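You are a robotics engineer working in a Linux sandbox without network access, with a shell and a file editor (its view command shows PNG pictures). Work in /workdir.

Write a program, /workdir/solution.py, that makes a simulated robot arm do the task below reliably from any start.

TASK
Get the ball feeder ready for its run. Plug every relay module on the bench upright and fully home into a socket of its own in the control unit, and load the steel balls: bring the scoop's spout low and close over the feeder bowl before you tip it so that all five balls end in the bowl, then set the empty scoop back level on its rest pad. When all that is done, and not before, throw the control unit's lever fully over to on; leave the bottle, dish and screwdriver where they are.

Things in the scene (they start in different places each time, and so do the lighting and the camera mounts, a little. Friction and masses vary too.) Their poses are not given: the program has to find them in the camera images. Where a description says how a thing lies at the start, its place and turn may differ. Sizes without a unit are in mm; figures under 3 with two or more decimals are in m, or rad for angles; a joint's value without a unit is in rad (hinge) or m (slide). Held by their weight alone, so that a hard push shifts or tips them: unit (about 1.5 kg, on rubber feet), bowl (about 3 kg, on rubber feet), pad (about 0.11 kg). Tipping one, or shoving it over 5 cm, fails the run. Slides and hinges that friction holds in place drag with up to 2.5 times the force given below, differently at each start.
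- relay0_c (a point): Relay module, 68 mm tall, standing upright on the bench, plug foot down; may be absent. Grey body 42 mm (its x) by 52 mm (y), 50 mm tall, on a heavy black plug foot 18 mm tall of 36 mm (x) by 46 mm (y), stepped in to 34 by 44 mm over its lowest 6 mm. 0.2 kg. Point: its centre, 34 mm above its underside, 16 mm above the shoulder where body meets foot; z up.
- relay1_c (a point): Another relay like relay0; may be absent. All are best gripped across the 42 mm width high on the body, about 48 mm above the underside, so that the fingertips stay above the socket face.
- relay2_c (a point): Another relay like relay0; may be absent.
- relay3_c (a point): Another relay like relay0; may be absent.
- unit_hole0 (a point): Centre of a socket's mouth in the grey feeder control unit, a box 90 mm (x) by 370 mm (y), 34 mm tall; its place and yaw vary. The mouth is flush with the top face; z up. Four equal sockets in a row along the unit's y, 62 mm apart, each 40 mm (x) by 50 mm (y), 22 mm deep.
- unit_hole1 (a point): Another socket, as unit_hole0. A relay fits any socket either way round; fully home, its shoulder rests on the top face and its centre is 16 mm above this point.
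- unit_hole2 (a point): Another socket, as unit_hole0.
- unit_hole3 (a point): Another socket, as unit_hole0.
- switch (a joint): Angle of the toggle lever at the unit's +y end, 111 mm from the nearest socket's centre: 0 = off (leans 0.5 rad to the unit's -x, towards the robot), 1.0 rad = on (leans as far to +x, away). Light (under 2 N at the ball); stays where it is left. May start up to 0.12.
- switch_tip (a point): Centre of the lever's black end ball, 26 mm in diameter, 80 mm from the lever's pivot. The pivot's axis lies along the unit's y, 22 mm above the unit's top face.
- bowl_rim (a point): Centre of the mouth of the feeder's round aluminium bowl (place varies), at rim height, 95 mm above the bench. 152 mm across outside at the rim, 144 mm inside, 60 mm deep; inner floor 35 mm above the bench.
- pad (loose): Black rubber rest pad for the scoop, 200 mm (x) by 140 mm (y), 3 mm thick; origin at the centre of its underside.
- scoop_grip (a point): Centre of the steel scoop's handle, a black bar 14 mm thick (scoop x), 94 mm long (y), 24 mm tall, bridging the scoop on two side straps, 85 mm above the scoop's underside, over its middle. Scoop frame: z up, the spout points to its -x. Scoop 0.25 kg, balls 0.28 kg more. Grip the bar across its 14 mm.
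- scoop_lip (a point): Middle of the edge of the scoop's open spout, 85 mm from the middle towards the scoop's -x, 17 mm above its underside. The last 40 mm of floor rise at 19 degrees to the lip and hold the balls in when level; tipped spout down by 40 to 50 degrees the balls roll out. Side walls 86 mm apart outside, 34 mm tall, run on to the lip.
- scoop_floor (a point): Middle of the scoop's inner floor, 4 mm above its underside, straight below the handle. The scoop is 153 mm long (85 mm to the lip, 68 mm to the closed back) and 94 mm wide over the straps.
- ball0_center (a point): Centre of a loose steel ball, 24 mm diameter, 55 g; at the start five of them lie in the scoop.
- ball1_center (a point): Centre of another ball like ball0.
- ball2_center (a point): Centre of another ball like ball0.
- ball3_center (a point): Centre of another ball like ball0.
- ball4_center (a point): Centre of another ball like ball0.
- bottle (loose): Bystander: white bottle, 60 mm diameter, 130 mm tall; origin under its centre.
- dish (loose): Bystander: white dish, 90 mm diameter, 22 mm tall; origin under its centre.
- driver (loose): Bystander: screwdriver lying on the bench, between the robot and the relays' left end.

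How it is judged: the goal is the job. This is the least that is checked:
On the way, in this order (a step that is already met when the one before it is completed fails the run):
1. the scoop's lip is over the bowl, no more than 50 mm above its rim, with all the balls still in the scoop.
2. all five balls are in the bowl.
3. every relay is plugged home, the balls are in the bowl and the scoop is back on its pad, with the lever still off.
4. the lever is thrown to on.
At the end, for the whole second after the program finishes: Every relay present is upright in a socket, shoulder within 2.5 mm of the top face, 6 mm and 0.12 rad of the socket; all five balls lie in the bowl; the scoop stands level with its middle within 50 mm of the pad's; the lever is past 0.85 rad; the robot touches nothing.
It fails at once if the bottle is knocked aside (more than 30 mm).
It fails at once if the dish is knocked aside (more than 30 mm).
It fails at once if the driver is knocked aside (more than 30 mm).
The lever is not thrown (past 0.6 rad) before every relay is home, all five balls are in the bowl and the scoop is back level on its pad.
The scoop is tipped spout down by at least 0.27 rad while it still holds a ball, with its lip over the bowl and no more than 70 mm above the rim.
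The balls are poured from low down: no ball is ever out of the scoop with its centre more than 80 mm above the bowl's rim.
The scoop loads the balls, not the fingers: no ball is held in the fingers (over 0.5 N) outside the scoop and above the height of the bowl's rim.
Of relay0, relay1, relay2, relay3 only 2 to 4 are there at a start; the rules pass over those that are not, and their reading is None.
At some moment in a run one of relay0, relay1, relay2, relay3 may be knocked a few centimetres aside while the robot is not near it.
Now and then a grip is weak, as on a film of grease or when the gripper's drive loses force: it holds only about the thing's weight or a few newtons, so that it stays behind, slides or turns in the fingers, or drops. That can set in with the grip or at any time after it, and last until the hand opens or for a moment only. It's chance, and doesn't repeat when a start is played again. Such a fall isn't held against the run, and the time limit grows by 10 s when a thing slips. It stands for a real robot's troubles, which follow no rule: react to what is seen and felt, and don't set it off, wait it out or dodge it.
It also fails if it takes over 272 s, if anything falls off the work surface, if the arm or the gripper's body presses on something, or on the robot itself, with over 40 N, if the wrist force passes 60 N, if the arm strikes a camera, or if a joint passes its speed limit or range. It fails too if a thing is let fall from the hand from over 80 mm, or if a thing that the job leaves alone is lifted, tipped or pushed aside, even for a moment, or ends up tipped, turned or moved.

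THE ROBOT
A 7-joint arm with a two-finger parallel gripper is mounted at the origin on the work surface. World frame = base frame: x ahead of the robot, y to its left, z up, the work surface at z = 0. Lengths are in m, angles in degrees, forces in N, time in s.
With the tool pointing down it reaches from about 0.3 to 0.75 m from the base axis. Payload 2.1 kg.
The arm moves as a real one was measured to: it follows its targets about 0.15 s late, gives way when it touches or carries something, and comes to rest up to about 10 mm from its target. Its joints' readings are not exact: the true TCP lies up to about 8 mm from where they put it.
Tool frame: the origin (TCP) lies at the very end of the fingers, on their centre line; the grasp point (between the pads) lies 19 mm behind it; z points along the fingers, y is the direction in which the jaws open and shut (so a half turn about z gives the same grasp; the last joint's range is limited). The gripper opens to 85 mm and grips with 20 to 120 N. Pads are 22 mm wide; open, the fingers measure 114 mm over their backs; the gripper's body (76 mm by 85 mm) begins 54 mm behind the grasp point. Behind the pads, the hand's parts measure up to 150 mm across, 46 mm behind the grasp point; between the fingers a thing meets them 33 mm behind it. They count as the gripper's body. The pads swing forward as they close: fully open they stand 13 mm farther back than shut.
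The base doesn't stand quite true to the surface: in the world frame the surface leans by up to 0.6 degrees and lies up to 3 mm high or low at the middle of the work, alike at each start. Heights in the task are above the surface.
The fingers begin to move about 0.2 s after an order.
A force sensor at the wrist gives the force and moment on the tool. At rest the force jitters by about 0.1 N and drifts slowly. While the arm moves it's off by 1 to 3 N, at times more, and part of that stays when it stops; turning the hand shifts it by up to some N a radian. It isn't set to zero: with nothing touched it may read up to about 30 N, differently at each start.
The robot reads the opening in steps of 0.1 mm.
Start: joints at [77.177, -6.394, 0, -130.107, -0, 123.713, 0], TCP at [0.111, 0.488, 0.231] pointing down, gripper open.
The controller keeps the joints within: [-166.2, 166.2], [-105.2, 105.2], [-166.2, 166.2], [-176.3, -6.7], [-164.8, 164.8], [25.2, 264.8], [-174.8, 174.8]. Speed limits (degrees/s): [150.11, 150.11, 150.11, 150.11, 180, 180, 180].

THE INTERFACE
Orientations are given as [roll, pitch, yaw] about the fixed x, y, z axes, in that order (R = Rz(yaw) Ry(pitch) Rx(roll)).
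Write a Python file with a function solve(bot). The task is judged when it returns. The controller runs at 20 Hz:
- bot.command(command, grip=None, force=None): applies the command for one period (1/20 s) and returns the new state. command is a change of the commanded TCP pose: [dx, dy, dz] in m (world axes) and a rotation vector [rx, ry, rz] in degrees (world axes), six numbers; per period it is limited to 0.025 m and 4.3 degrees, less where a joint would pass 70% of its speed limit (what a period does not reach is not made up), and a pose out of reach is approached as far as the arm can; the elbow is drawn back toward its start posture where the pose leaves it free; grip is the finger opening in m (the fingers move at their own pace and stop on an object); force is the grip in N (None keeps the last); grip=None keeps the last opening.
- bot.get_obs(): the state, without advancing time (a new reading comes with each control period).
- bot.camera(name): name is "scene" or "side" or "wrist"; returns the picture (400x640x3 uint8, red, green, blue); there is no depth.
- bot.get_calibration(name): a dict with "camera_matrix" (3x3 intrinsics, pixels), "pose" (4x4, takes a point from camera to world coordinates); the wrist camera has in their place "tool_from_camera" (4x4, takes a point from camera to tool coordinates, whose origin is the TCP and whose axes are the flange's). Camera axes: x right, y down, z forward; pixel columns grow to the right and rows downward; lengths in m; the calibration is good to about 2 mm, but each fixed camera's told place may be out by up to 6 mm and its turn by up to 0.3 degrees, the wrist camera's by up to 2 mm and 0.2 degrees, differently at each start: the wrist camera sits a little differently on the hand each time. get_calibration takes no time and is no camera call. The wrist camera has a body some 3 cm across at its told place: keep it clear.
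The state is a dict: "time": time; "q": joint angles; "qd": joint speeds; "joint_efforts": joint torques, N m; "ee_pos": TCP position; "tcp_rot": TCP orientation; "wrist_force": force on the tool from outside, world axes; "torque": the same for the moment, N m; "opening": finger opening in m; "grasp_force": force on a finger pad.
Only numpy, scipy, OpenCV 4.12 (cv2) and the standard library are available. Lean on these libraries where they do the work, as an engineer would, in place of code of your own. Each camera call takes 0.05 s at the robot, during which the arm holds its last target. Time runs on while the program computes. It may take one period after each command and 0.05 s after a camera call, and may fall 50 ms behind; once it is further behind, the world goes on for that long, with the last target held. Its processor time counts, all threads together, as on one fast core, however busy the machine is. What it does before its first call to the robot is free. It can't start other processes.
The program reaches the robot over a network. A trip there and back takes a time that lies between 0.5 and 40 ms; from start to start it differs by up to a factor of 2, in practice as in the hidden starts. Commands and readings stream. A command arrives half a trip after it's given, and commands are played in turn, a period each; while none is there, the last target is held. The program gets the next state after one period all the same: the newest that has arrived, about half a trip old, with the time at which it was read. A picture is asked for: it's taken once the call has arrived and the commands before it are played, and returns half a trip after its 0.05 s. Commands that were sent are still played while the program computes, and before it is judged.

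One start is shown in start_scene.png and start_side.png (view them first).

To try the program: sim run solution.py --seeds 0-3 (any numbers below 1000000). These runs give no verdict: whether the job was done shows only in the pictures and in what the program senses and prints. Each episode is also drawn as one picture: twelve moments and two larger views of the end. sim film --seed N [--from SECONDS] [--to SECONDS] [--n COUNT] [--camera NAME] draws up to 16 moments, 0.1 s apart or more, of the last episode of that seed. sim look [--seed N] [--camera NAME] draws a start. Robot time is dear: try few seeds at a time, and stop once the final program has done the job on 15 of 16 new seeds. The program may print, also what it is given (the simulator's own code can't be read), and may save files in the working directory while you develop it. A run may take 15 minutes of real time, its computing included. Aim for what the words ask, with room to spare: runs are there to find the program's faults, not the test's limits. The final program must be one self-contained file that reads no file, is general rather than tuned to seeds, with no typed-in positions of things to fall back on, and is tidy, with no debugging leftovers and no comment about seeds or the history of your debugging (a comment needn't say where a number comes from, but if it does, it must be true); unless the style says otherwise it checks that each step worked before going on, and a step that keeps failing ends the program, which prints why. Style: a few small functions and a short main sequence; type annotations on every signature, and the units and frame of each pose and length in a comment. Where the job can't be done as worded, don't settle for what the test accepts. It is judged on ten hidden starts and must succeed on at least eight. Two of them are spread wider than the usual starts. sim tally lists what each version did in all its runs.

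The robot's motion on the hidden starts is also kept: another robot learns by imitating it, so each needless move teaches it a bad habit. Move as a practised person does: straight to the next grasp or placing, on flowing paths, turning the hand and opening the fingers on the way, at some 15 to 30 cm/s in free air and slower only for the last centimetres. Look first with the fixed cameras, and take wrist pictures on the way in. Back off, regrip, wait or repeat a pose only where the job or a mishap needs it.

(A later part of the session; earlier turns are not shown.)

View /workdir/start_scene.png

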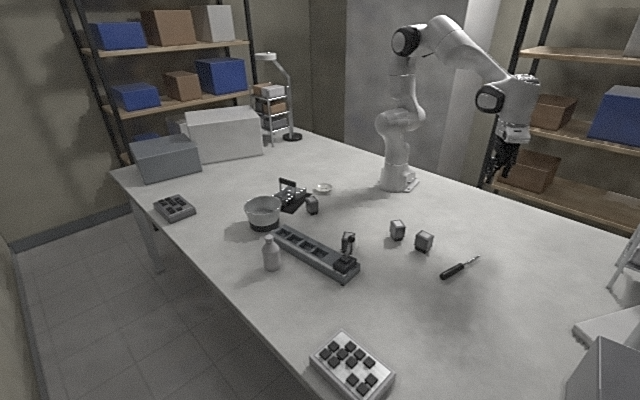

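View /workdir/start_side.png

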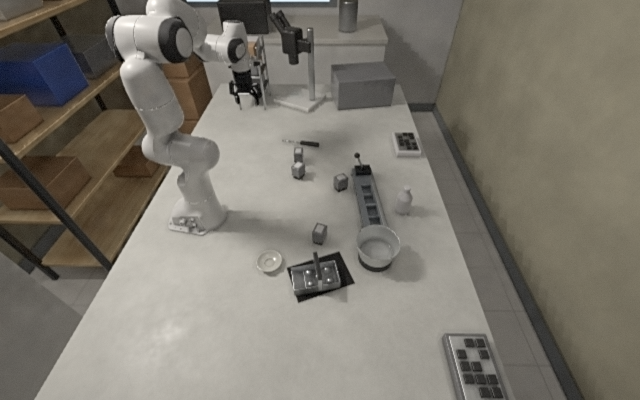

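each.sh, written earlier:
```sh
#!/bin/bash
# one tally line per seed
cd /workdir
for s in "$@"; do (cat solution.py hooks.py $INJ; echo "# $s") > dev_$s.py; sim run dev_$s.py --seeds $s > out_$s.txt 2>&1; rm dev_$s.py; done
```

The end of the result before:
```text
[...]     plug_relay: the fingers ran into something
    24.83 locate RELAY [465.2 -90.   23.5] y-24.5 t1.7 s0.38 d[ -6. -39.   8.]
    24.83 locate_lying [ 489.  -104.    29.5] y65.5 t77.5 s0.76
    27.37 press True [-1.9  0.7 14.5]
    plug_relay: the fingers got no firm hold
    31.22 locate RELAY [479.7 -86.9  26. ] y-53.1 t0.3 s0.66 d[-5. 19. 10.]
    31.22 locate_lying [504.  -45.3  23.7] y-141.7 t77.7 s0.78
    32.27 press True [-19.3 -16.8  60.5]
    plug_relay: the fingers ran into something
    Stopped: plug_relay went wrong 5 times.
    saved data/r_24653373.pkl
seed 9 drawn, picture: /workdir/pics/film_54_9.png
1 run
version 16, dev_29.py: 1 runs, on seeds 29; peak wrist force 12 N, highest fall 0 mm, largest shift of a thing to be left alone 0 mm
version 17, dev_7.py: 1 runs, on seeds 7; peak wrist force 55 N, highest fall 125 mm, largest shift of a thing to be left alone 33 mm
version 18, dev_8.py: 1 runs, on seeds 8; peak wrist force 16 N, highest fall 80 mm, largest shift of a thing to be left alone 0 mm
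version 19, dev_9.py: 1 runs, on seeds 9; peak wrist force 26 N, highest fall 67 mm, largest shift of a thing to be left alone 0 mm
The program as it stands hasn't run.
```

```bash
cd /workdir && python - <<'E'
exec(open('ed.py').read())
rep('''            # Held by its length, a relay leaves the fingers no room next to one that is plugged in.
            if not standing or (width == RELAY_LENGTH and scene.filled):
''','''            if not standing or width != RELAY_WIDTH:
''')
save()
E
python sh2.py 24462250:20.3,24.8,32 24547442:19.3,22.3 24653373:19.6,24.8,31.2 24337298:14.5; python trace.py 24653373 19.6 21.4 2; python trace.py 24547442 19.3 20.9 2; python trace.py 24653373 15.5 18 2
```

View /workdir/v.png

```text
19.93 [478.8  26.3 179.1] err [ 3.6 11.7  8.0] [-0.0  2.3  3.1] trim [ 0.1 -1.6  1.9] F [ 0.1 -0.1 -0.3] 85.0 0
20.03 [478.5  25.8 178.8] err [ 6.6 23.5 16.4] [0.0 4.7 5.3] trim [ 0.0 -1.5  2.0] F [0.5 1.0 0.2] 85.0 0
20.13 [476.7  21.9 175.7] err [ 8.1 31.8 22.1] [0.1 6.7 6.6] trim [ 0.0 -1.5  2.0] F [0.4 2.1 0.6] 72.8 0
20.23 [473.1  13.0 168.9] err [ 7.8 35.2 24.2] [0.2 7.3 6.8] trim [ 0.0 -1.6  2.0] F [ 1.0  1.0 -0.0] 70.0 0
20.33 [469.2   0.5 161.2] err [ 7.1 35.0 25.3] [0.1 7.2 6.7] trim [ 0.1 -1.6  2.0] F [-0.2  1.0 -0.5] 70.0 0
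20.43 [466.1 -12.5 153.1] err [ 7.3 34.3 26.0] [0.1 7.0 6.7] trim [ 0.2 -1.7  2.0] F [0.6 0.5 0.3] 70.0 0
20.53 [463.5 -24.7 144.0] err [ 8.0 34.4 25.7] [0.1 7.0 6.6] trim [ 0.3 -1.7  1.9] F [ 0.6 -0.5  0.1] 70.0 0
20.63 [460.8 -36.4 134.3] err [ 8.5 34.9 24.8] [0.1 7.0 6.6] trim [ 0.3 -1.7  1.8] F [1.4 0.2 0.1] 70.0 0
20.73 [457.9 -48.5 124.9] err [ 8.9 35.1 24.2] [0.1 7.1 6.6] trim [ 0.3 -1.8  1.8] F [-0.0 -0.2  0.0] 70.0 0
20.83 [454.7 -61.1 116.1] err [ 9.0 34.9 24.2] [0.1 7.1 6.6] trim [ 0.3 -1.9  1.8] F [ 0.2  0.6 -0.1] 70.0 0
20.93 [451.3 -73.7 107.5] err [ 8.9 34.5 24.5] [0.0 7.1 6.6] trim [ 0.4 -1.9  1.8] F [ 0.5 -0.4 -0.0] 70.0 0
21.03 [448.2 -86.6  99.0] err [ 6.4 25.6 24.7] [-0.1  6.0  5.5] trim [ 0.4 -2.0  1.8] F [ 0.5 -1.3  0.2] 70.0 0
21.13 [444.8 -99.9  89.6] err [ 0.8  8.0 24.1] [-0.3  3.9  3.1] trim [ 0.3 -1.9  1.7] F [ 0.4 -1.2 -0.1] 70.0 0
21.23 [ 442.2 -107.0   82.1] err [-3.9 -3.4 25.4] [-0.4  1.6  1.6] trim [ 0.4 -1.9  1.8] F [-8.7  4.8 20.4] 70.0 11
21.33 [ 443.0 -105.8   82.3] err [ -1.3  -3.4 -21.7] [-0.9 -0.4  1.2] trim [ 0.6 -1.4  1.7] F [-11.1   1.2  14.3] 70.0 9
19.48 [508.3 350.6 181.2] err [-5.6  3.0  6.1] [ 0.3  1.1 -2.3] trim [0.2 1.1 1.7] F [ 0.3 -0.1  0.3] 85.0 0
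19.57 [508.3 350.8 181.3] err [-13.9  12.4  15.8] [ 0.3  3.8 -6.8] trim [0.3 1.3 1.5] F [ 0.3 -0.3 -0.0] 85.0 0
19.68 [510.1 351.0 179.9] err [-20.3  21.8  24.2] [ -0.0   6.1 -10.3] trim [0.5 1.4 1.4] F [-0.2  1.8  1.7] 79.4 0
19.77 [513.7 347.4 173.7] err [-25.1  27.3  27.7] [ -0.0   7.4 -12.1] trim [0.6 1.3 1.3] F [-1.1  0.8  0.9] 70.1 0
19.88 [520.8 338.2 163.6] err [-26.3  27.2  27.3] [  0.2   7.8 -12.5] trim [0.7 1.1 1.2] F [0.0 0.5 0.7] 70.0 0
19.98 [529.9 326.7 152.6] err [-25.4  25.0  26.1] [  0.3   7.9 -12.7] trim [0.9 1.1 1.2] F [ 1.6 -0.1  0.8] 70.0 0
20.07 [538.1 315.8 142.0] err [-25.5  23.2  25.3] [  0.3   7.9 -12.8] trim [1.0 1.1 1.2] F [ 0.5 -0.1  0.2] 70.0 0
20.18 [548.3 307.5 133.1] err [-23.6  24.0  26.1] [ -0.1   8.2 -12.8] trim [1.1 1.2 1.3] F [ 0.7 -0.3  0.0] 70.0 0
20.27 [555.9 299.2 123.8] err [-24.3  24.9  26.5] [  0.2   8.5 -12.8] trim [1.2 1.2 1.3] F [ 0.6 -0.8  0.6] 70.0 0
20.38 [563.8 290.8 114.1] err [-24.8  25.7  26.5] [  0.5   8.5 -12.8] trim [1.2 1.2 1.3] F [ 0.9 -1.4  0.6] 70.0 0
20.48 [572.1 281.9 104.0] err [-24.7  25.9  26.1] [  0.6   8.5 -12.8] trim [1.3 1.2 1.3] F [-0.1 -0.0 -1.2] 70.0 0
20.57 [580.6 273.2  94.2] err [-12.6  14.0  25.1] [ 0.5  5.6 -8.2] trim [1.4 1.2 1.4] F [ 1.8 -0.4 -1.0] 70.0 0
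20.68 [588.7 266.5  84.9] err [-1.1  4.1 24.6] [ 0.2  2.7 -4.0] trim [1.5 1.1 1.4] F [3.9 0.6 5.8] 70.0 0
20.77 [595.9 263.7  77.2] err [ 9.7 -1.9 25.6] [-0.5  0.6 -1.0] trim [1.5 0.9 1.4] F [ 2.2 -4.3 17.5] 70.0 0
20.88 [599.6 260.5  74.3] err [ 13.4  -6.1 -26.3] [-1.0 -0.1  0.1] trim [0.4 1.2 1.4] F [ 8.9 -3.9  5.3] 70.0 0
15.52 [476.1 -18.7  88.8] err [-0.8  0.3 21.7] [-0.2 -0.0  6.3] trim [ 0.5 -0.2  1.9] F [-1.8 -0.4 -0.0] 62.0 0
15.62 [476.6 -18.8  83.6] err [-0.2  0.2 26.5] [-0.1 -0.1  1.7] trim [ 0.6 -0.1  1.9] F [-1.7 -0.6  1.3] 62.0 0
15.72 [477.1 -18.7  75.6] err [ 0.2  0.3 28.4] [-0.1 -0.0  0.0] trim [ 0.6 -0.1  1.8] F [-1.5 -0.8  0.3] 62.0 0
15.82 [477.1 -18.7  65.5] err [ 0.3  0.3 28.3] [-0.1  0.0 -0.2] trim [ 0.5 -0.2  1.7] F [-1.4 -1.1  0.8] 62.0 0
15.92 [477.1 -19.0  55.1] err [ 0.3  0.1 17.9] [-0.1  0.1 -0.2] trim [ 0.5 -0.2  1.7] F [-1.0 -1.1 -0.3] 62.0 0
16.02 [477.0 -19.3  45.3] err [ 0.1 -0.2  8.2] [-0.1  0.1 -0.2] trim [ 0.5 -0.2  1.7] F [-1.4 -0.5 -0.3] 62.0 0
16.12 [476.7 -19.4  38.5] err [-0.2 -0.4  1.4] [-0.2  0.1 -0.2] trim [ 0.5 -0.2  1.7] F [-1.2 -0.1 -0.8] 62.0 0
16.22 [476.4 -19.5  36.3] err [-0.4 -0.5 -0.8] [-0.2  0.1 -0.2] trim [ 0.5 -0.1  1.8] F [-1.7 -0.7 -0.8] 62.0 0
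16.32 [476.6 -19.5  36.4] err [-0.3 -0.5 -0.7] [-0.2  0.1 -0.2] trim [ 0.6 -0.1  1.9] F [-1.3 -0.7 -0.0] 56.1 0
16.42 [476.7 -19.2  36.4] err [-0.2 -0.1 -0.7] [-0.2  0.1 -0.2] trim [ 0.6 -0.0  1.9] F [-10.5  -6.6  34.2] 41.6 32
16.52 [477.2 -19.4  37.3] err [  0.3  -0.4 -12.1] [-0.1  0.0 -0.3] trim [ 0.6 -0.0  1.9] F [-1.1 -0.7 -2.0] 41.2 62
16.62 [477.0 -19.3  37.2] err [  0.1  -0.2 -36.7] [-0.1  0.1 -0.3] trim [0.5 0.0 1.9] F [-1.2 -0.7 -2.3] 41.2 62
16.72 [476.5 -18.8  39.9] err [ -0.4   0.2 -58.5] [-0.0  0.2 -0.2] trim [0.5 0.0 2.0] F [-1.1 -0.4 -3.9] 41.2 62
16.82 [476.5 -18.1  52.4] err [ -0.3   0.9 -70.4] [ 0.0  0.3 -0.1] trim [0.6 0.0 2.2] F [-1.1 -0.6 -4.3] 41.2 62
16.92 [477.2 -17.4  75.5] err [  0.3   1.7 -71.8] [ 0.1  0.2 -0.1] trim [ 0.6 -0.0  2.3] F [-1.5 -0.9 -4.6] 41.2 62
17.02 [477.7 -17.2 103.1] err [ -9.4  -9.2 -44.2] [ 0.3  0.0 -7.4] trim [ 0.6 -0.1  2.4] F [-1.1 -0.6 -0.7] 45.6 0
17.17 [479.0 -15.7 138.9] err [ 2.1  3.3 -8.4] [ 0.5 -0.3  0.6] trim [ 0.5 -0.1  2.0] F [-0.5 -0.5  2.4] 40.2 0
17.27 [478.5 -13.1 146.7] err [ 1.6  5.9 14.5] [ 0.5 -0.3  2.2] trim [ 0.5 -0.2  1.5] F [-1.4 -0.1  1.1] 25.3 0
17.37 [477.5 -12.8 145.4] err [ 0.6  6.2 13.1] [ 0.4 -0.1  2.6] trim [ 0.7 -0.4  1.3] F [-1.0 -0.3  0.5] 10.2 0
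17.47 [476.6 -17.0 139.5] err [-0.2  2.1  7.2] [0.3 0.0 1.2] trim [ 1.0 -0.6  1.4] F [-1.2 -0.7  0.5] 0.1 0
17.57 [477.4 -19.5 133.9] err [ 0.5 -0.5  1.7] [ 0.3  0.0 -0.1] trim [ 1.1 -0.5  1.5] F [-1.0 -1.8 -0.5] 13.4 0
17.67 [477.6 -18.4 131.6] err [ 0.7  0.7 -0.7] [ 0.2  0.1 -0.0] trim [ 1.1 -0.5  1.6] F [-1.3 -0.7 -0.7] 28.3 0
17.77 [477.8 -17.5 131.7] err [ 0.9  1.6 -0.6] [0.2 0.0 0.1] trim [ 1.0 -0.6  1.7] F [-1.0 -0.6  0.2] 43.4 0
17.87 [477.8 -18.0 131.7] err [ 0.9 -0.5 -2.2] [ 0.2  0.0 -3.6] trim [ 0.9 -0.7  1.8] F [-1.2 -0.5 -0.3] 50.0 0
17.97 [477.7 -18.6 131.7] err [ 0.7 -4.3 -5.5] [  0.2   0.0 -11.0] trim [ 0.8 -0.8  1.8] F [-1.2 -0.8  0.3] 50.0 0
```

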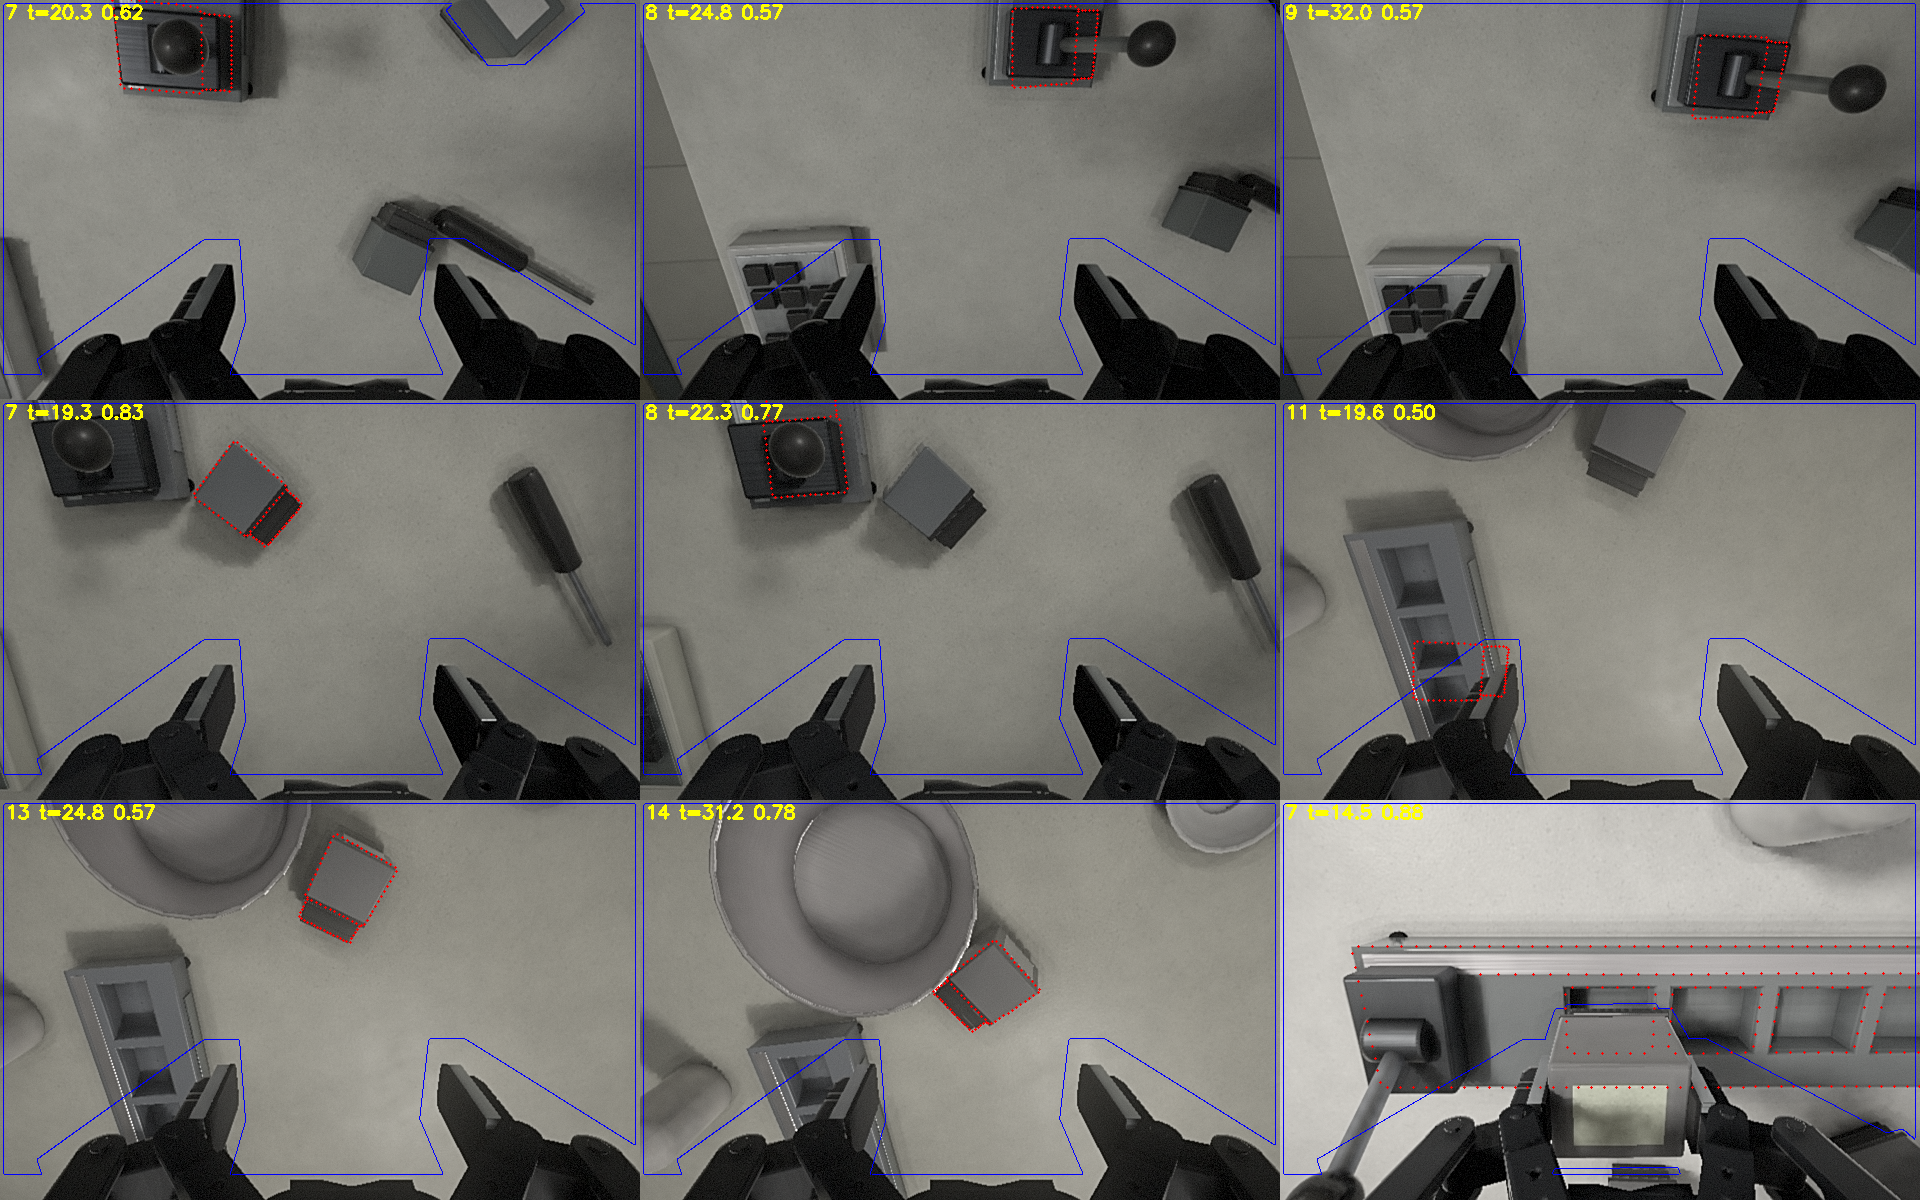

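```bash
cd /workdir && python - <<'E'
from show import *
L=load('24337298'); v=L['views'][3]; print((np.linalg.inv(v['tool'])@v['cam']).round(3))
exec(open('ed.py').read())
between("def clear_height(","def travel(",'''def overlap(points: Array, hand: Array, opening: float, margin: float, hang: float | None = None) -> float:
    """How far the hand must draw back along its fingers to stay a sideways margin away from these world points.

    hang is how far a relay in the fingers reaches beyond the TCP.
    """
    local = apply(np.linalg.inv(hand_pose(hand)), points)
    x, y, _ = np.abs(local).T - margin
    out = y - opening / 2  # beyond a pad's face
    parts = [(np.hypot(x, y) < 0.034 if hang else x < -1, -(hang or 0)),  # the relay
             ((x < 0.011) & (out < 0.015), 0.0),  # fingers
             ((x < 0.020) & (out < 0.033), np.interp(out, (0.015, 0.033), (0.041, 0.050))),  # knuckles
             ((x < 0.040) & (y < 0.075), 0.070),  # body
             ((x < 0.090) & (y < 0.030), 0.105)]  # camera
    return float(np.max(-local[:, 2] - np.select(*zip(*parts), np.inf)))


def clear_height(scene: Scene, hands: Sequence[Array], opening: float, margin: float, hang: float | None = None) -> float:
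    """Lowest TCP height at which these downward hands overlap no obstacle."""
    points = scene.obstacles()
    return max(0.0, *(hand[2] + overlap(points, hand, opening, margin, hang) for hand in hands))


''')
rep('''    fits = []
    for model, stance in LYING:
        for z, cells in ((unit[2, 3], ~on_unit), (unit[2, 3] + UNIT_TOP, on_unit)):
''','''    housing = grid.near(apply(unit, PIVOT), 0.05)  # the lever's housing looks much like a fallen relay
    fits = []
    for model, stance in LYING:
        for z, cells in ((unit[2, 3], ~on_unit & ~housing), (unit[2, 3] + UNIT_TOP, on_unit & ~housing)):
''')
between("def lying_grasp(","def insert(",'''def lying_grasp(robot: Robot, scene: Scene, relay: Array) -> tuple[Array, float]:
    """Hand and width for gripping a fallen relay; sets the opening.

    If there is room, the hand leans towards the relay's top so that it can stand it up.
    """
    width = RELAY_WIDTH if abs(relay[2, 0]) < 0.5 else RELAY_LENGTH
    robot.opening = width + 0.016
    heading, points = np.arctan2(-relay[0, 2], relay[1, 2]), scene.obstacles()
    hands = [grip_hand(pose(apply(relay, (0, 0, z)) + (0, 0, 0.005), heading) @ turned("x", lean), depth, robot.aim[5])
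             for z, lean, depth in ((0.046, -0.5, -0.019), (0.033, 0.0, -0.014), (0.033, 0.4, -0.014))]
    return min(hands, key=lambda hand: max(0.0, overlap(points, hand, robot.opening, 0.006))), width


def bare_spot(scene: Scene, near: Vector) -> Array:
    """Level pose on a bare part of the bench in easy reach, preferably near a world point."""
    grid = Grid.about(BENCH, BENCH_HALF, 0.005)
    plan = cv2.GaussianBlur(scene.overview.plan(grid.corner, grid.shape, 0, grid.cell), (0, 0), 1.0)
    bare = np.hypot(*np.gradient(plan)) < 0.05
    for point in scene.obstacles()[::4]:
        bare &= ~grid.near(point, 0.02)
    room = np.minimum(distance_transform_edt(bare) * grid.cell, 0.14)
    room *= grid.near((0, 0), 0.6) & ~grid.near((0, 0), 0.4)
    return pose((*grid.best((room - 0.1 * grid.ranges(near))[None])[1], scene.unit[2, 3]))


def set_aside(robot: Robot, scene: Scene, held: Array) -> Array:
    """Put the relay in the fingers on a bare spot, upright if the grip allows, and return its pose there."""
    spot, top = bare_spot(scene, robot.aim), held[:3, 2]  # top: the relay's z axis in the tool frame
    if top[2] < -0.45:
        # A leaning hand keeps its reach if it leans square to the arm.
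        lean = np.linalg.inv(held)[:2, 2]
        yaw = bearing(spot) - np.arctan2(lean[1], lean[0]) + np.pi / 2
        rest = place_hand(pose(spot[:3, 3], yaw), held, robot.aim[5])
    else:
        rest = robot.aim.copy()
        rest[:3] += spot[:3, 3] - apply(hand_pose(rest) @ held, (0, 0, 0.034)) + (0, 0, RELAY_WIDTH / 2)
    robot.move(np.r_[apply(hand_pose(robot.aim), (0, 0, -0.04)), robot.aim[3:]], CAREFUL)
    robot.move(at_height(robot.aim, 0.19))
    robot.move(at_height(rest, 0.19))
    put_down(robot, rest)
    robot.move(at_height(rest, 0.14))
    return hand_pose(rest) @ held


''')
rep('''        grasp, width = standing_grasp(robot, scene, relay) if standing else lying_grasp(robot, relay)
        scene.loose.insert(0, relay)
''','''        grasp, width = (standing_grasp if standing else lying_grasp)(robot, scene, relay)
        scene.loose.insert(0, relay)
        if not standing:
            robot.move(at_height(grasp, 0.16))
''')
rep("stand_aside(robot, scene, held))","set_aside(robot, scene, held))")
rep("is only stood where it can be gripped","is only set aside, for a better grip")
rep("a relay cannot be stood where it can be gripped","a relay cannot be gripped in a way fit for plugging")
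rep('''    for attempt in range(TRIES):
        view = robot.look()
''','''    for nudge in NUDGES:
        view = robot.look()
''')
between("        # Each further try feels","        home = place_hand","")
rep("scene.seat(y) @ pose(nudge)","scene.seat(y) @ pose((*nudge, 0))")
rep("(0.025, 0.07)","(0.025, 0.1)")
rep('''PIVOT = ''','''NUDGES = ((0, 0), (0, 0), (0.002, 0), (0, 0.002), (-0.002, 0), (0, -0.002))  # xy off a socket's centre, try by try
PIVOT = ''')
save()
E
sed -i 's/left=2/left=1/' inj_relay.py
```

```text
[[ 0.001  0.947  0.32  -0.082]
 [-1.     0.001  0.001  0.008]
 [ 0.    -0.32   0.947 -0.142]
 [ 0.     0.     0.     1.   ]]
```

```bash
cd /workdir && sed -i 's/((x < 0.090) \& (y < 0.030), 0.105)/((x < 0.100) \& (y < 0.030), 0.120)/' solution.py && cat > inj_relay.py <<'E'
import random as _rnd
_I=dict(n=0,t=None)
_grip=Robot.grip
def _g(s,w):
    _grip(s,w); _I['t']=None
    if _I['n']==0: _I['t']=_rnd.SystemRandom().randint(7,16)
    _I['n']+=1
Robot.grip=_g
def _cmd(s,c,g,f):
    if _I['t'] is not None and _R[0].width:
        _I['t']-=1
        if _I['t']==0: note('INJECT',_R[0].hand[:3].round(3))
        if -3<_I['t']<=0: g=_R[0].width+.004
    return s.b.command(c,g,f)
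_Bot.command=_cmd
_pr=plug_relay
def plug_relay(r,s,a):
    if _I['n']==0: s.loose[:]=sorted(s.loose,key=lambda T:T[1,3]); _I['keep']=s.loose[1:]; a0=s.loose[0]; r.move(down((*a0[:2,3],.2),1.57))
    _pr(r,s,a)
    if s.filled: raise Failure('test end OK')
    s.loose.sort(key=lambda T:distance(T,hand_pose(r.aim)))
_wrap('lying_grasp',lambda r,*a:r[0].round(2))
_wrap('set_aside',lambda r,*a:_d(r))
E
INJ=inj_relay.py ./each.sh 9 8 32 33; grep -hv "locate_held\|seated\|locate UNIT" out_9.txt out_8.txt out_32.txt out_33.txt; sim tally | tail -5
```

```text
seed 9: ran (24.46 s, 2.1 s of it while the program computed)
  peaks (forces smoothed over 0.04 s; joint_speed as a share of its limit): {'wrist_N': 38.07, 'joint_speed': 0.71}
  printed:
    0.10 find_relays 2
    4.40 locate RELAY [477.2 -19.    2.2] y73.9 t0.0 s0.98 d[10. -9.  2.]
    4.40 standing_grasp h34 w42 o62
    7.15 INJECT [ 0.477 -0.018  0.062]
    7.40 SLACK 0
    plug_relay: the fingers lost their hold
    9.26 locate RELAY [610.8  56.1  10.7] y3.7 t5.8 s0.52 d[110.  34.  -5.]
    9.26 locate_lying [631.4  63.2  58.3] y95.5 t77.4 s0.66
    10.10 locate RELAY [599.5 120.3  16.6] y3.6 t8.9 s0.52 d[99. 23.  1.]
    10.10 locate_lying [629.  132.9  55.1] y-163.2 t77.6 s0.52
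    11.43 locate RELAY [471.2 -96.2  36.3] y-34.8 t2.7 s0.48 d[-26. -39.  20.]
    11.43 locate_lying [476.  -55.8  19.7] y-125.9 t77.6 s0.87
    11.43 lying_grasp [ 0.46 -0.08  0.02  3.14  0.    0.94]
    12.93 press True [ 0.7 -1.4 66.1]
    plug_relay: the fingers ran into something
    13.97 locate RELAY [464.8 -93.6  19.5] y-34.8 t0.9 s0.47 d[-10. -35.   4.]
    13.97 locate_lying [ 485.6 -108.1   25.9] y56.6 t77.5 s0.69
    13.97 lying_grasp [ 0.46 -0.09  0.02  3.14  0.5   2.56]
    16.40 press True [-7.5  4.6 14.5]
    plug_relay: the fingers got no firm hold
    19.25 locate RELAY [ 471.7 -103.4   30.2] y-34.2 t3.0 s0.48 d[-16.   6.  14.]
    19.25 locate_lying [483.5 -62.1  20.8] y-125.4 t77.7 s0.77
    19.25 lying_grasp [ 0.46 -0.09  0.02  3.14  0.    0.95]
    20.60 press True [ 0.3  2.3 71.8]
    plug_relay: the fingers ran into something
    21.80 locate RELAY [472.7 -99.8  17.4] y-33.1 t2.3 s0.48 d[-10. -35.   1.]
    21.80 locate_lying [482.6 -60.8  19.1] y-125.2 t77.7 s0.73
    21.80 lying_grasp [ 0.46 -0.09  0.02  3.14  0.    0.96]
    23.16 press True [ 0.5  2.5 74.3]
    plug_relay: the fingers ran into something
    Stopped: plug_relay went wrong 5 times.
    saved data/r_24813809.pkl
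seed 9 drawn, picture: /workdir/pics/film_55_9.png
1 run
seed 8: ran (15.29 s, 0.43 s of it while the program computed)
  peaks (forces smoothed over 0.04 s; joint_speed as a share of its limit): {'wrist_N': 8.01, 'joint_speed': 0.43}
  printed:
    0.10 find_relays 2
    3.63 locate RELAY [430.2 104.3   3.8] y108.9 t0.0 s1.00 d[3. 4. 4.]
    3.63 standing_grasp h34 w42 o62
    5.69 INJECT [0.442 0.108 0.12 ]
    5.94 SLACK 0
    plug_relay: the fingers lost their hold
    7.64 locate RELAY [506.7 110.8   3.5] y-68.0 t2.1 s1.00 d[-33.  -6. -13.]
    8.94 locate RELAY [504.6 108.3   3.9] y-68.8 t0.0 s0.97 d[-2. -3.  0.]
    8.94 standing_grasp h34 w42 o62
    13.64 press True [ 0.2 -0.2  5.3]
    13.99 locate LABEL [682.8 144.6  19. ] y4.4 t0.1 s1.00 d[-1.  3. -1.]
    Stopped: test end OK.
    saved data/r_24868703.pkl
seed 8 drawn, picture: /workdir/pics/film_56_8.png
1 run
seed 32: ran (25.11 s, 0.4 s of it while the program computed)
  peaks (forces smoothed over 0.04 s; joint_speed as a share of its limit): {'wrist_N': 11.35, 'joint_speed': 0.51}
  printed:
    0.10 find_relays 3
    4.15 locate RELAY [ 531.1 -108.6    2.8] y40.9 t0.0 s0.93 d[ 7. -2.  3.]
    4.15 standing_grasp h34 w42 o62
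    5.85 INJECT [ 0.531 -0.109  0.043]
    6.10 SLACK 0
    plug_relay: the fingers lost their hold
    7.86 locate RELAY [491.4  44.9  12.4] y66.6 t5.2 s0.43 d[-33. 121.  -4.]
    7.86 locate_lying [ 502.4 -127.4   19.3] y-145.1 t77.4 s0.95
    7.86 lying_grasp [ 0.47 -0.15  0.02  3.14 -0.5   0.61]
    14.81 press True [ 0.6 -0.5 19.8]
    15.56 set_aside [ 195. -365.   -0.] y-151.4 t0.0
    17.31 locate RELAY [ 191.9 -364.7    6.7] y-153.2 t0.1 s0.98 d[-3.  0.  7.]
    17.31 standing_grasp h34 w42 o62
    23.46 press True [ 0.6 -0.4  5.2]
    23.81 locate LABEL [473.9 298.   18.2] y-2.1 t0.1 s1.00 d[-0.  3.  1.]
    Stopped: test end OK.
    saved data/r_24946142.pkl
seed 32 drawn, picture: /workdir/pics/film_57_32.png
1 run
seed 33: ran (36.36 s, 0.59 s of it while the program computed)
  peaks (forces smoothed over 0.04 s; joint_speed as a share of its limit): {'wrist_N': 8.89, 'joint_speed': 0.69}
  printed:
    0.10 find_relays 4
    3.38 locate RELAY [484.   85.6   1.3] y27.2 t0.1 s0.97 d[8. 2. 1.]
    3.38 standing_grasp h34 w42 o62
    5.23 INJECT [0.486 0.088 0.069]
    5.44 SLACK 23
    plug_relay: the fingers lost their hold
    7.09 locate RELAY [618.4 151.5  21.6] y86.9 t1.1 s0.43 d[40.  8.  6.]
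    7.09 locate_lying [504.1 102.4  15.4] y-174.7 t77.4 s0.97
    7.09 lying_grasp [0.47 0.1  0.01 3.14 0.4  0.09]
    15.19 press True [ 0.1 -0.4 13.2]
    16.04 set_aside [283.  548.1  13.6] y-175.3 t77.4
    17.64 locate RELAY [261.9 523.   16.3] y-172.4 t0.0 s0.36 d[-21. -25.   3.]
    18.34 locate RELAY [255.5 537.3  14.5] y5.6 t3.6 s0.48 d[-28.  -8.  -2.]
    18.34 locate_lying [286.4 548.4  17.9] y-173.8 t77.5 s0.95
    18.34 lying_grasp [ 0.25  0.54  0.02  3.14 -0.5   0.1 ]
    25.75 press True [-0.6  1.7 10.7]
    26.50 set_aside [250. 545.  -0.] y155.4 t0.0
    28.25 locate RELAY [251.8 549.9   3.2] y154.0 t0.1 s0.91 d[2. 5. 3.]
    28.25 standing_grasp h34 w42 o62
    34.70 press True [0.7 1.2 6.1]
    35.06 locate LABEL [614.8 169.8  19. ] y177.2 t0.3 s1.00 d[-1.  0.  0.]
    Stopped: test end OK.
    saved data/r_25061031.pkl
seed 33 drawn, picture: /workdir/pics/film_58_33.png
1 run
version 20, dev_9.py: 1 runs, on seeds 9; peak wrist force 38 N, highest fall 53 mm, largest shift of a thing to be left alone 0 mm
version 21, dev_8.py: 1 runs, on seeds 8; peak wrist force 8 N, highest fall 63 mm, largest shift of a thing to be left alone 0 mm
version 22, dev_32.py: 1 runs, on seeds 32; peak wrist force 11 N, highest fall 26 mm, largest shift of a thing to be left alone 0 mm
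version 23, dev_33.py: 1 runs, on seeds 33; peak wrist force 9 N, highest fall 41 mm, largest shift of a thing to be left alone 0 mm
The program as it stands hasn't run.
```

```bash
cd /workdir && python - <<'E'
exec(open('ed.py').read())
rep("robot.opening, 0.006))), width","robot.opening, 0.012))), width")
rep("* grid.cell, 0.14)","* grid.cell, 0.12)")
rep('''    model = np.vstack([rectangle(width - 1, 49, height, 0, 4, 25), line((width / 2 - 3, -18), (width / 2 - 3, 0), height - 3, -1, 3),
                       line((3 - width / 2, 0), (3 - width / 2, -18), height - 3, -1, 3),
                       line((4 - width / 2, -18), (width / 2 - 4, -18), height - 4, -1, 3)])
''','''    foot = width / 2 - 3
    model = np.vstack([rectangle(width - 1, 49, height, 0, 4, 25), line((foot, -18), (foot, 0), height - 3, -1, 3),
                       line((-foot, 0), (-foot, -18), height - 3, -1, 3),
                       line((1 - foot, -18), (foot - 1, -18), height - 4, -1, 3)])
''')
rep('''    for width, turn, gap, highest in ((RELAY_WIDTH, 0, 0.020, RELAY_TCP_Z + 0.006), (RELAY_WIDTH, 0, 0.010, RELAY_TCP_Z_MAX),
''','''    for width, turn, gap, highest in ((RELAY_WIDTH, 0, 0.020, RELAY_TCP_Z + 0.006),
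                                      (RELAY_WIDTH, 0, 0.010, RELAY_TCP_Z_MAX),
''')
rep('''        scores = [edge_scores(view, KNOB, Grid(grid.corner + knob[:2], grid.shape, grid.cell), [0.0], knob[2])[0, 4:7].max()
                  for knob in map(scene.knob, angles)]
''','''        scores = [edge_scores(view, KNOB, Grid.about(knob, 0.005, 0.001), [0.0], knob[2])[0, 4:7].max()
                  for knob in map(scene.knob, angles)]
''')
rep("angles, grid = np.linspace(-0.1, 1.15, 26), Grid.about((0, 0), 0.005, 0.001)","angles = np.linspace(-0.1, 1.15, 26)")
rep('''def clear_height(scene: Scene, hands: Sequence[Array], opening: float, margin: float, hang: float | None = None) -> float:''','''def clear_height(scene: Scene, hands: Sequence[Array], opening: float, margin: float, hang: float = 0.0) -> float:''')
rep("margin: float, hang: float | None = None) -> float:","margin: float, hang: float = 0.0) -> float:")
rep("hang is how far a relay in the fingers reaches beyond the TCP.","hang is how far a relay in the fingers reaches beyond the TCP, 0 for none.")
rep("[(np.hypot(x, y) < 0.034 if hang else x < -1, -(hang or 0)),","[((np.hypot(x, y) < 0.034) & (hang > 0), -hang),")
save()
import ast,re
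t=ast.parse(s)
names=[n.name for n in ast.walk(t) if isinstance(n,(ast.FunctionDef,ast.ClassDef))]+[x.id for n in t.body if isinstance(n,ast.Assign) for x in ast.walk(n.targets[0]) if isinstance(x,ast.Name)]+[a.asname or a.name for n in t.body if isinstance(n,(ast.Import,ast.ImportFrom)) for a in n.names]
print('unused',[n for n in names if len(re.findall(r'\b'+n+r'\b',s))<2])
print('unannotated',[n.name for n in ast.walk(t) if isinstance(n,ast.FunctionDef) and (n.returns is None or any(a.annotation is None and a.arg!='self' for a in n.args.args))])
for i,l in enumerate(s.split('\n')):
    if len(l)>120: print(i+1,len(l),l)
E
sed -n '/^def plug_relay(/,/^def sight_bowl/p' solution.py
```

```text
unused ['__init__', 'annotations']
unannotated []
def plug_relay(robot: Robot, scene: Scene, again: bool) -> None:
    """Plug in the nearest loose relay; one that lies or is hemmed in is only set aside, for a better grip."""
    if not again:
        scene.loose.sort(key=lambda relay: distance(relay, hand_pose(robot.aim)))
    guess = scene.loose.pop(0)
    relay = None if again else sight_relay(robot, scene, guess)
    if relay is None:
        relay = search_relay(robot, scene, guess)
        if relay[2, 2] > 0.99 and socket_holding(scene, relay) is None:
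            closer = sight_relay(robot, scene, relay)
            relay = relay if closer is None else closer
    if socket_holding(scene, relay) is None:
        standing = relay[2, 2] > 0.7
        grasp, width = (standing_grasp if standing else lying_grasp)(robot, scene, relay)
        scene.loose.insert(0, relay)
        if not standing:
            robot.move(at_height(grasp, 0.16))
        take(robot, grasp, 0.05 if standing else 0.07, width)
        scene.loose.pop(0)
        try:
            held = np.linalg.inv(hand_pose(robot.hand)) @ relay
            if not standing or width != RELAY_WIDTH:
                scene.loose.append(set_aside(robot, scene, held))
                return
            held[1, 3] = 0  # the jaws have centred it
            insert(robot, scene, held)
            relay, share = locate(robot.look(), LABEL, hand_pose(robot.hand) @ held, 0.012, 0.0)
            if share < 0.7 or socket_holding(scene, relay) is None:
                raise Mishap("the relay is not home")
        except Mishap:
            scene.loose.insert(0, pose(robot.hand[:3]))
            raise
    scene.filled.append(socket_holding(scene, relay))


def plug_relays(robot: Robot, scene: Scene) -> None:
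    """Plug in all the loose relays."""
    for _ in range(3 * len(scene.loose)):
        retry(robot, scene, plug_relay)
        if not scene.loose:
            return
    raise Failure("a relay cannot be gripped in a way fit for plugging")


# ---------------------------------------------------------------- the balls

def sight_bowl(robot: Robot, scene: Scene, goal: Array) -> None:
```

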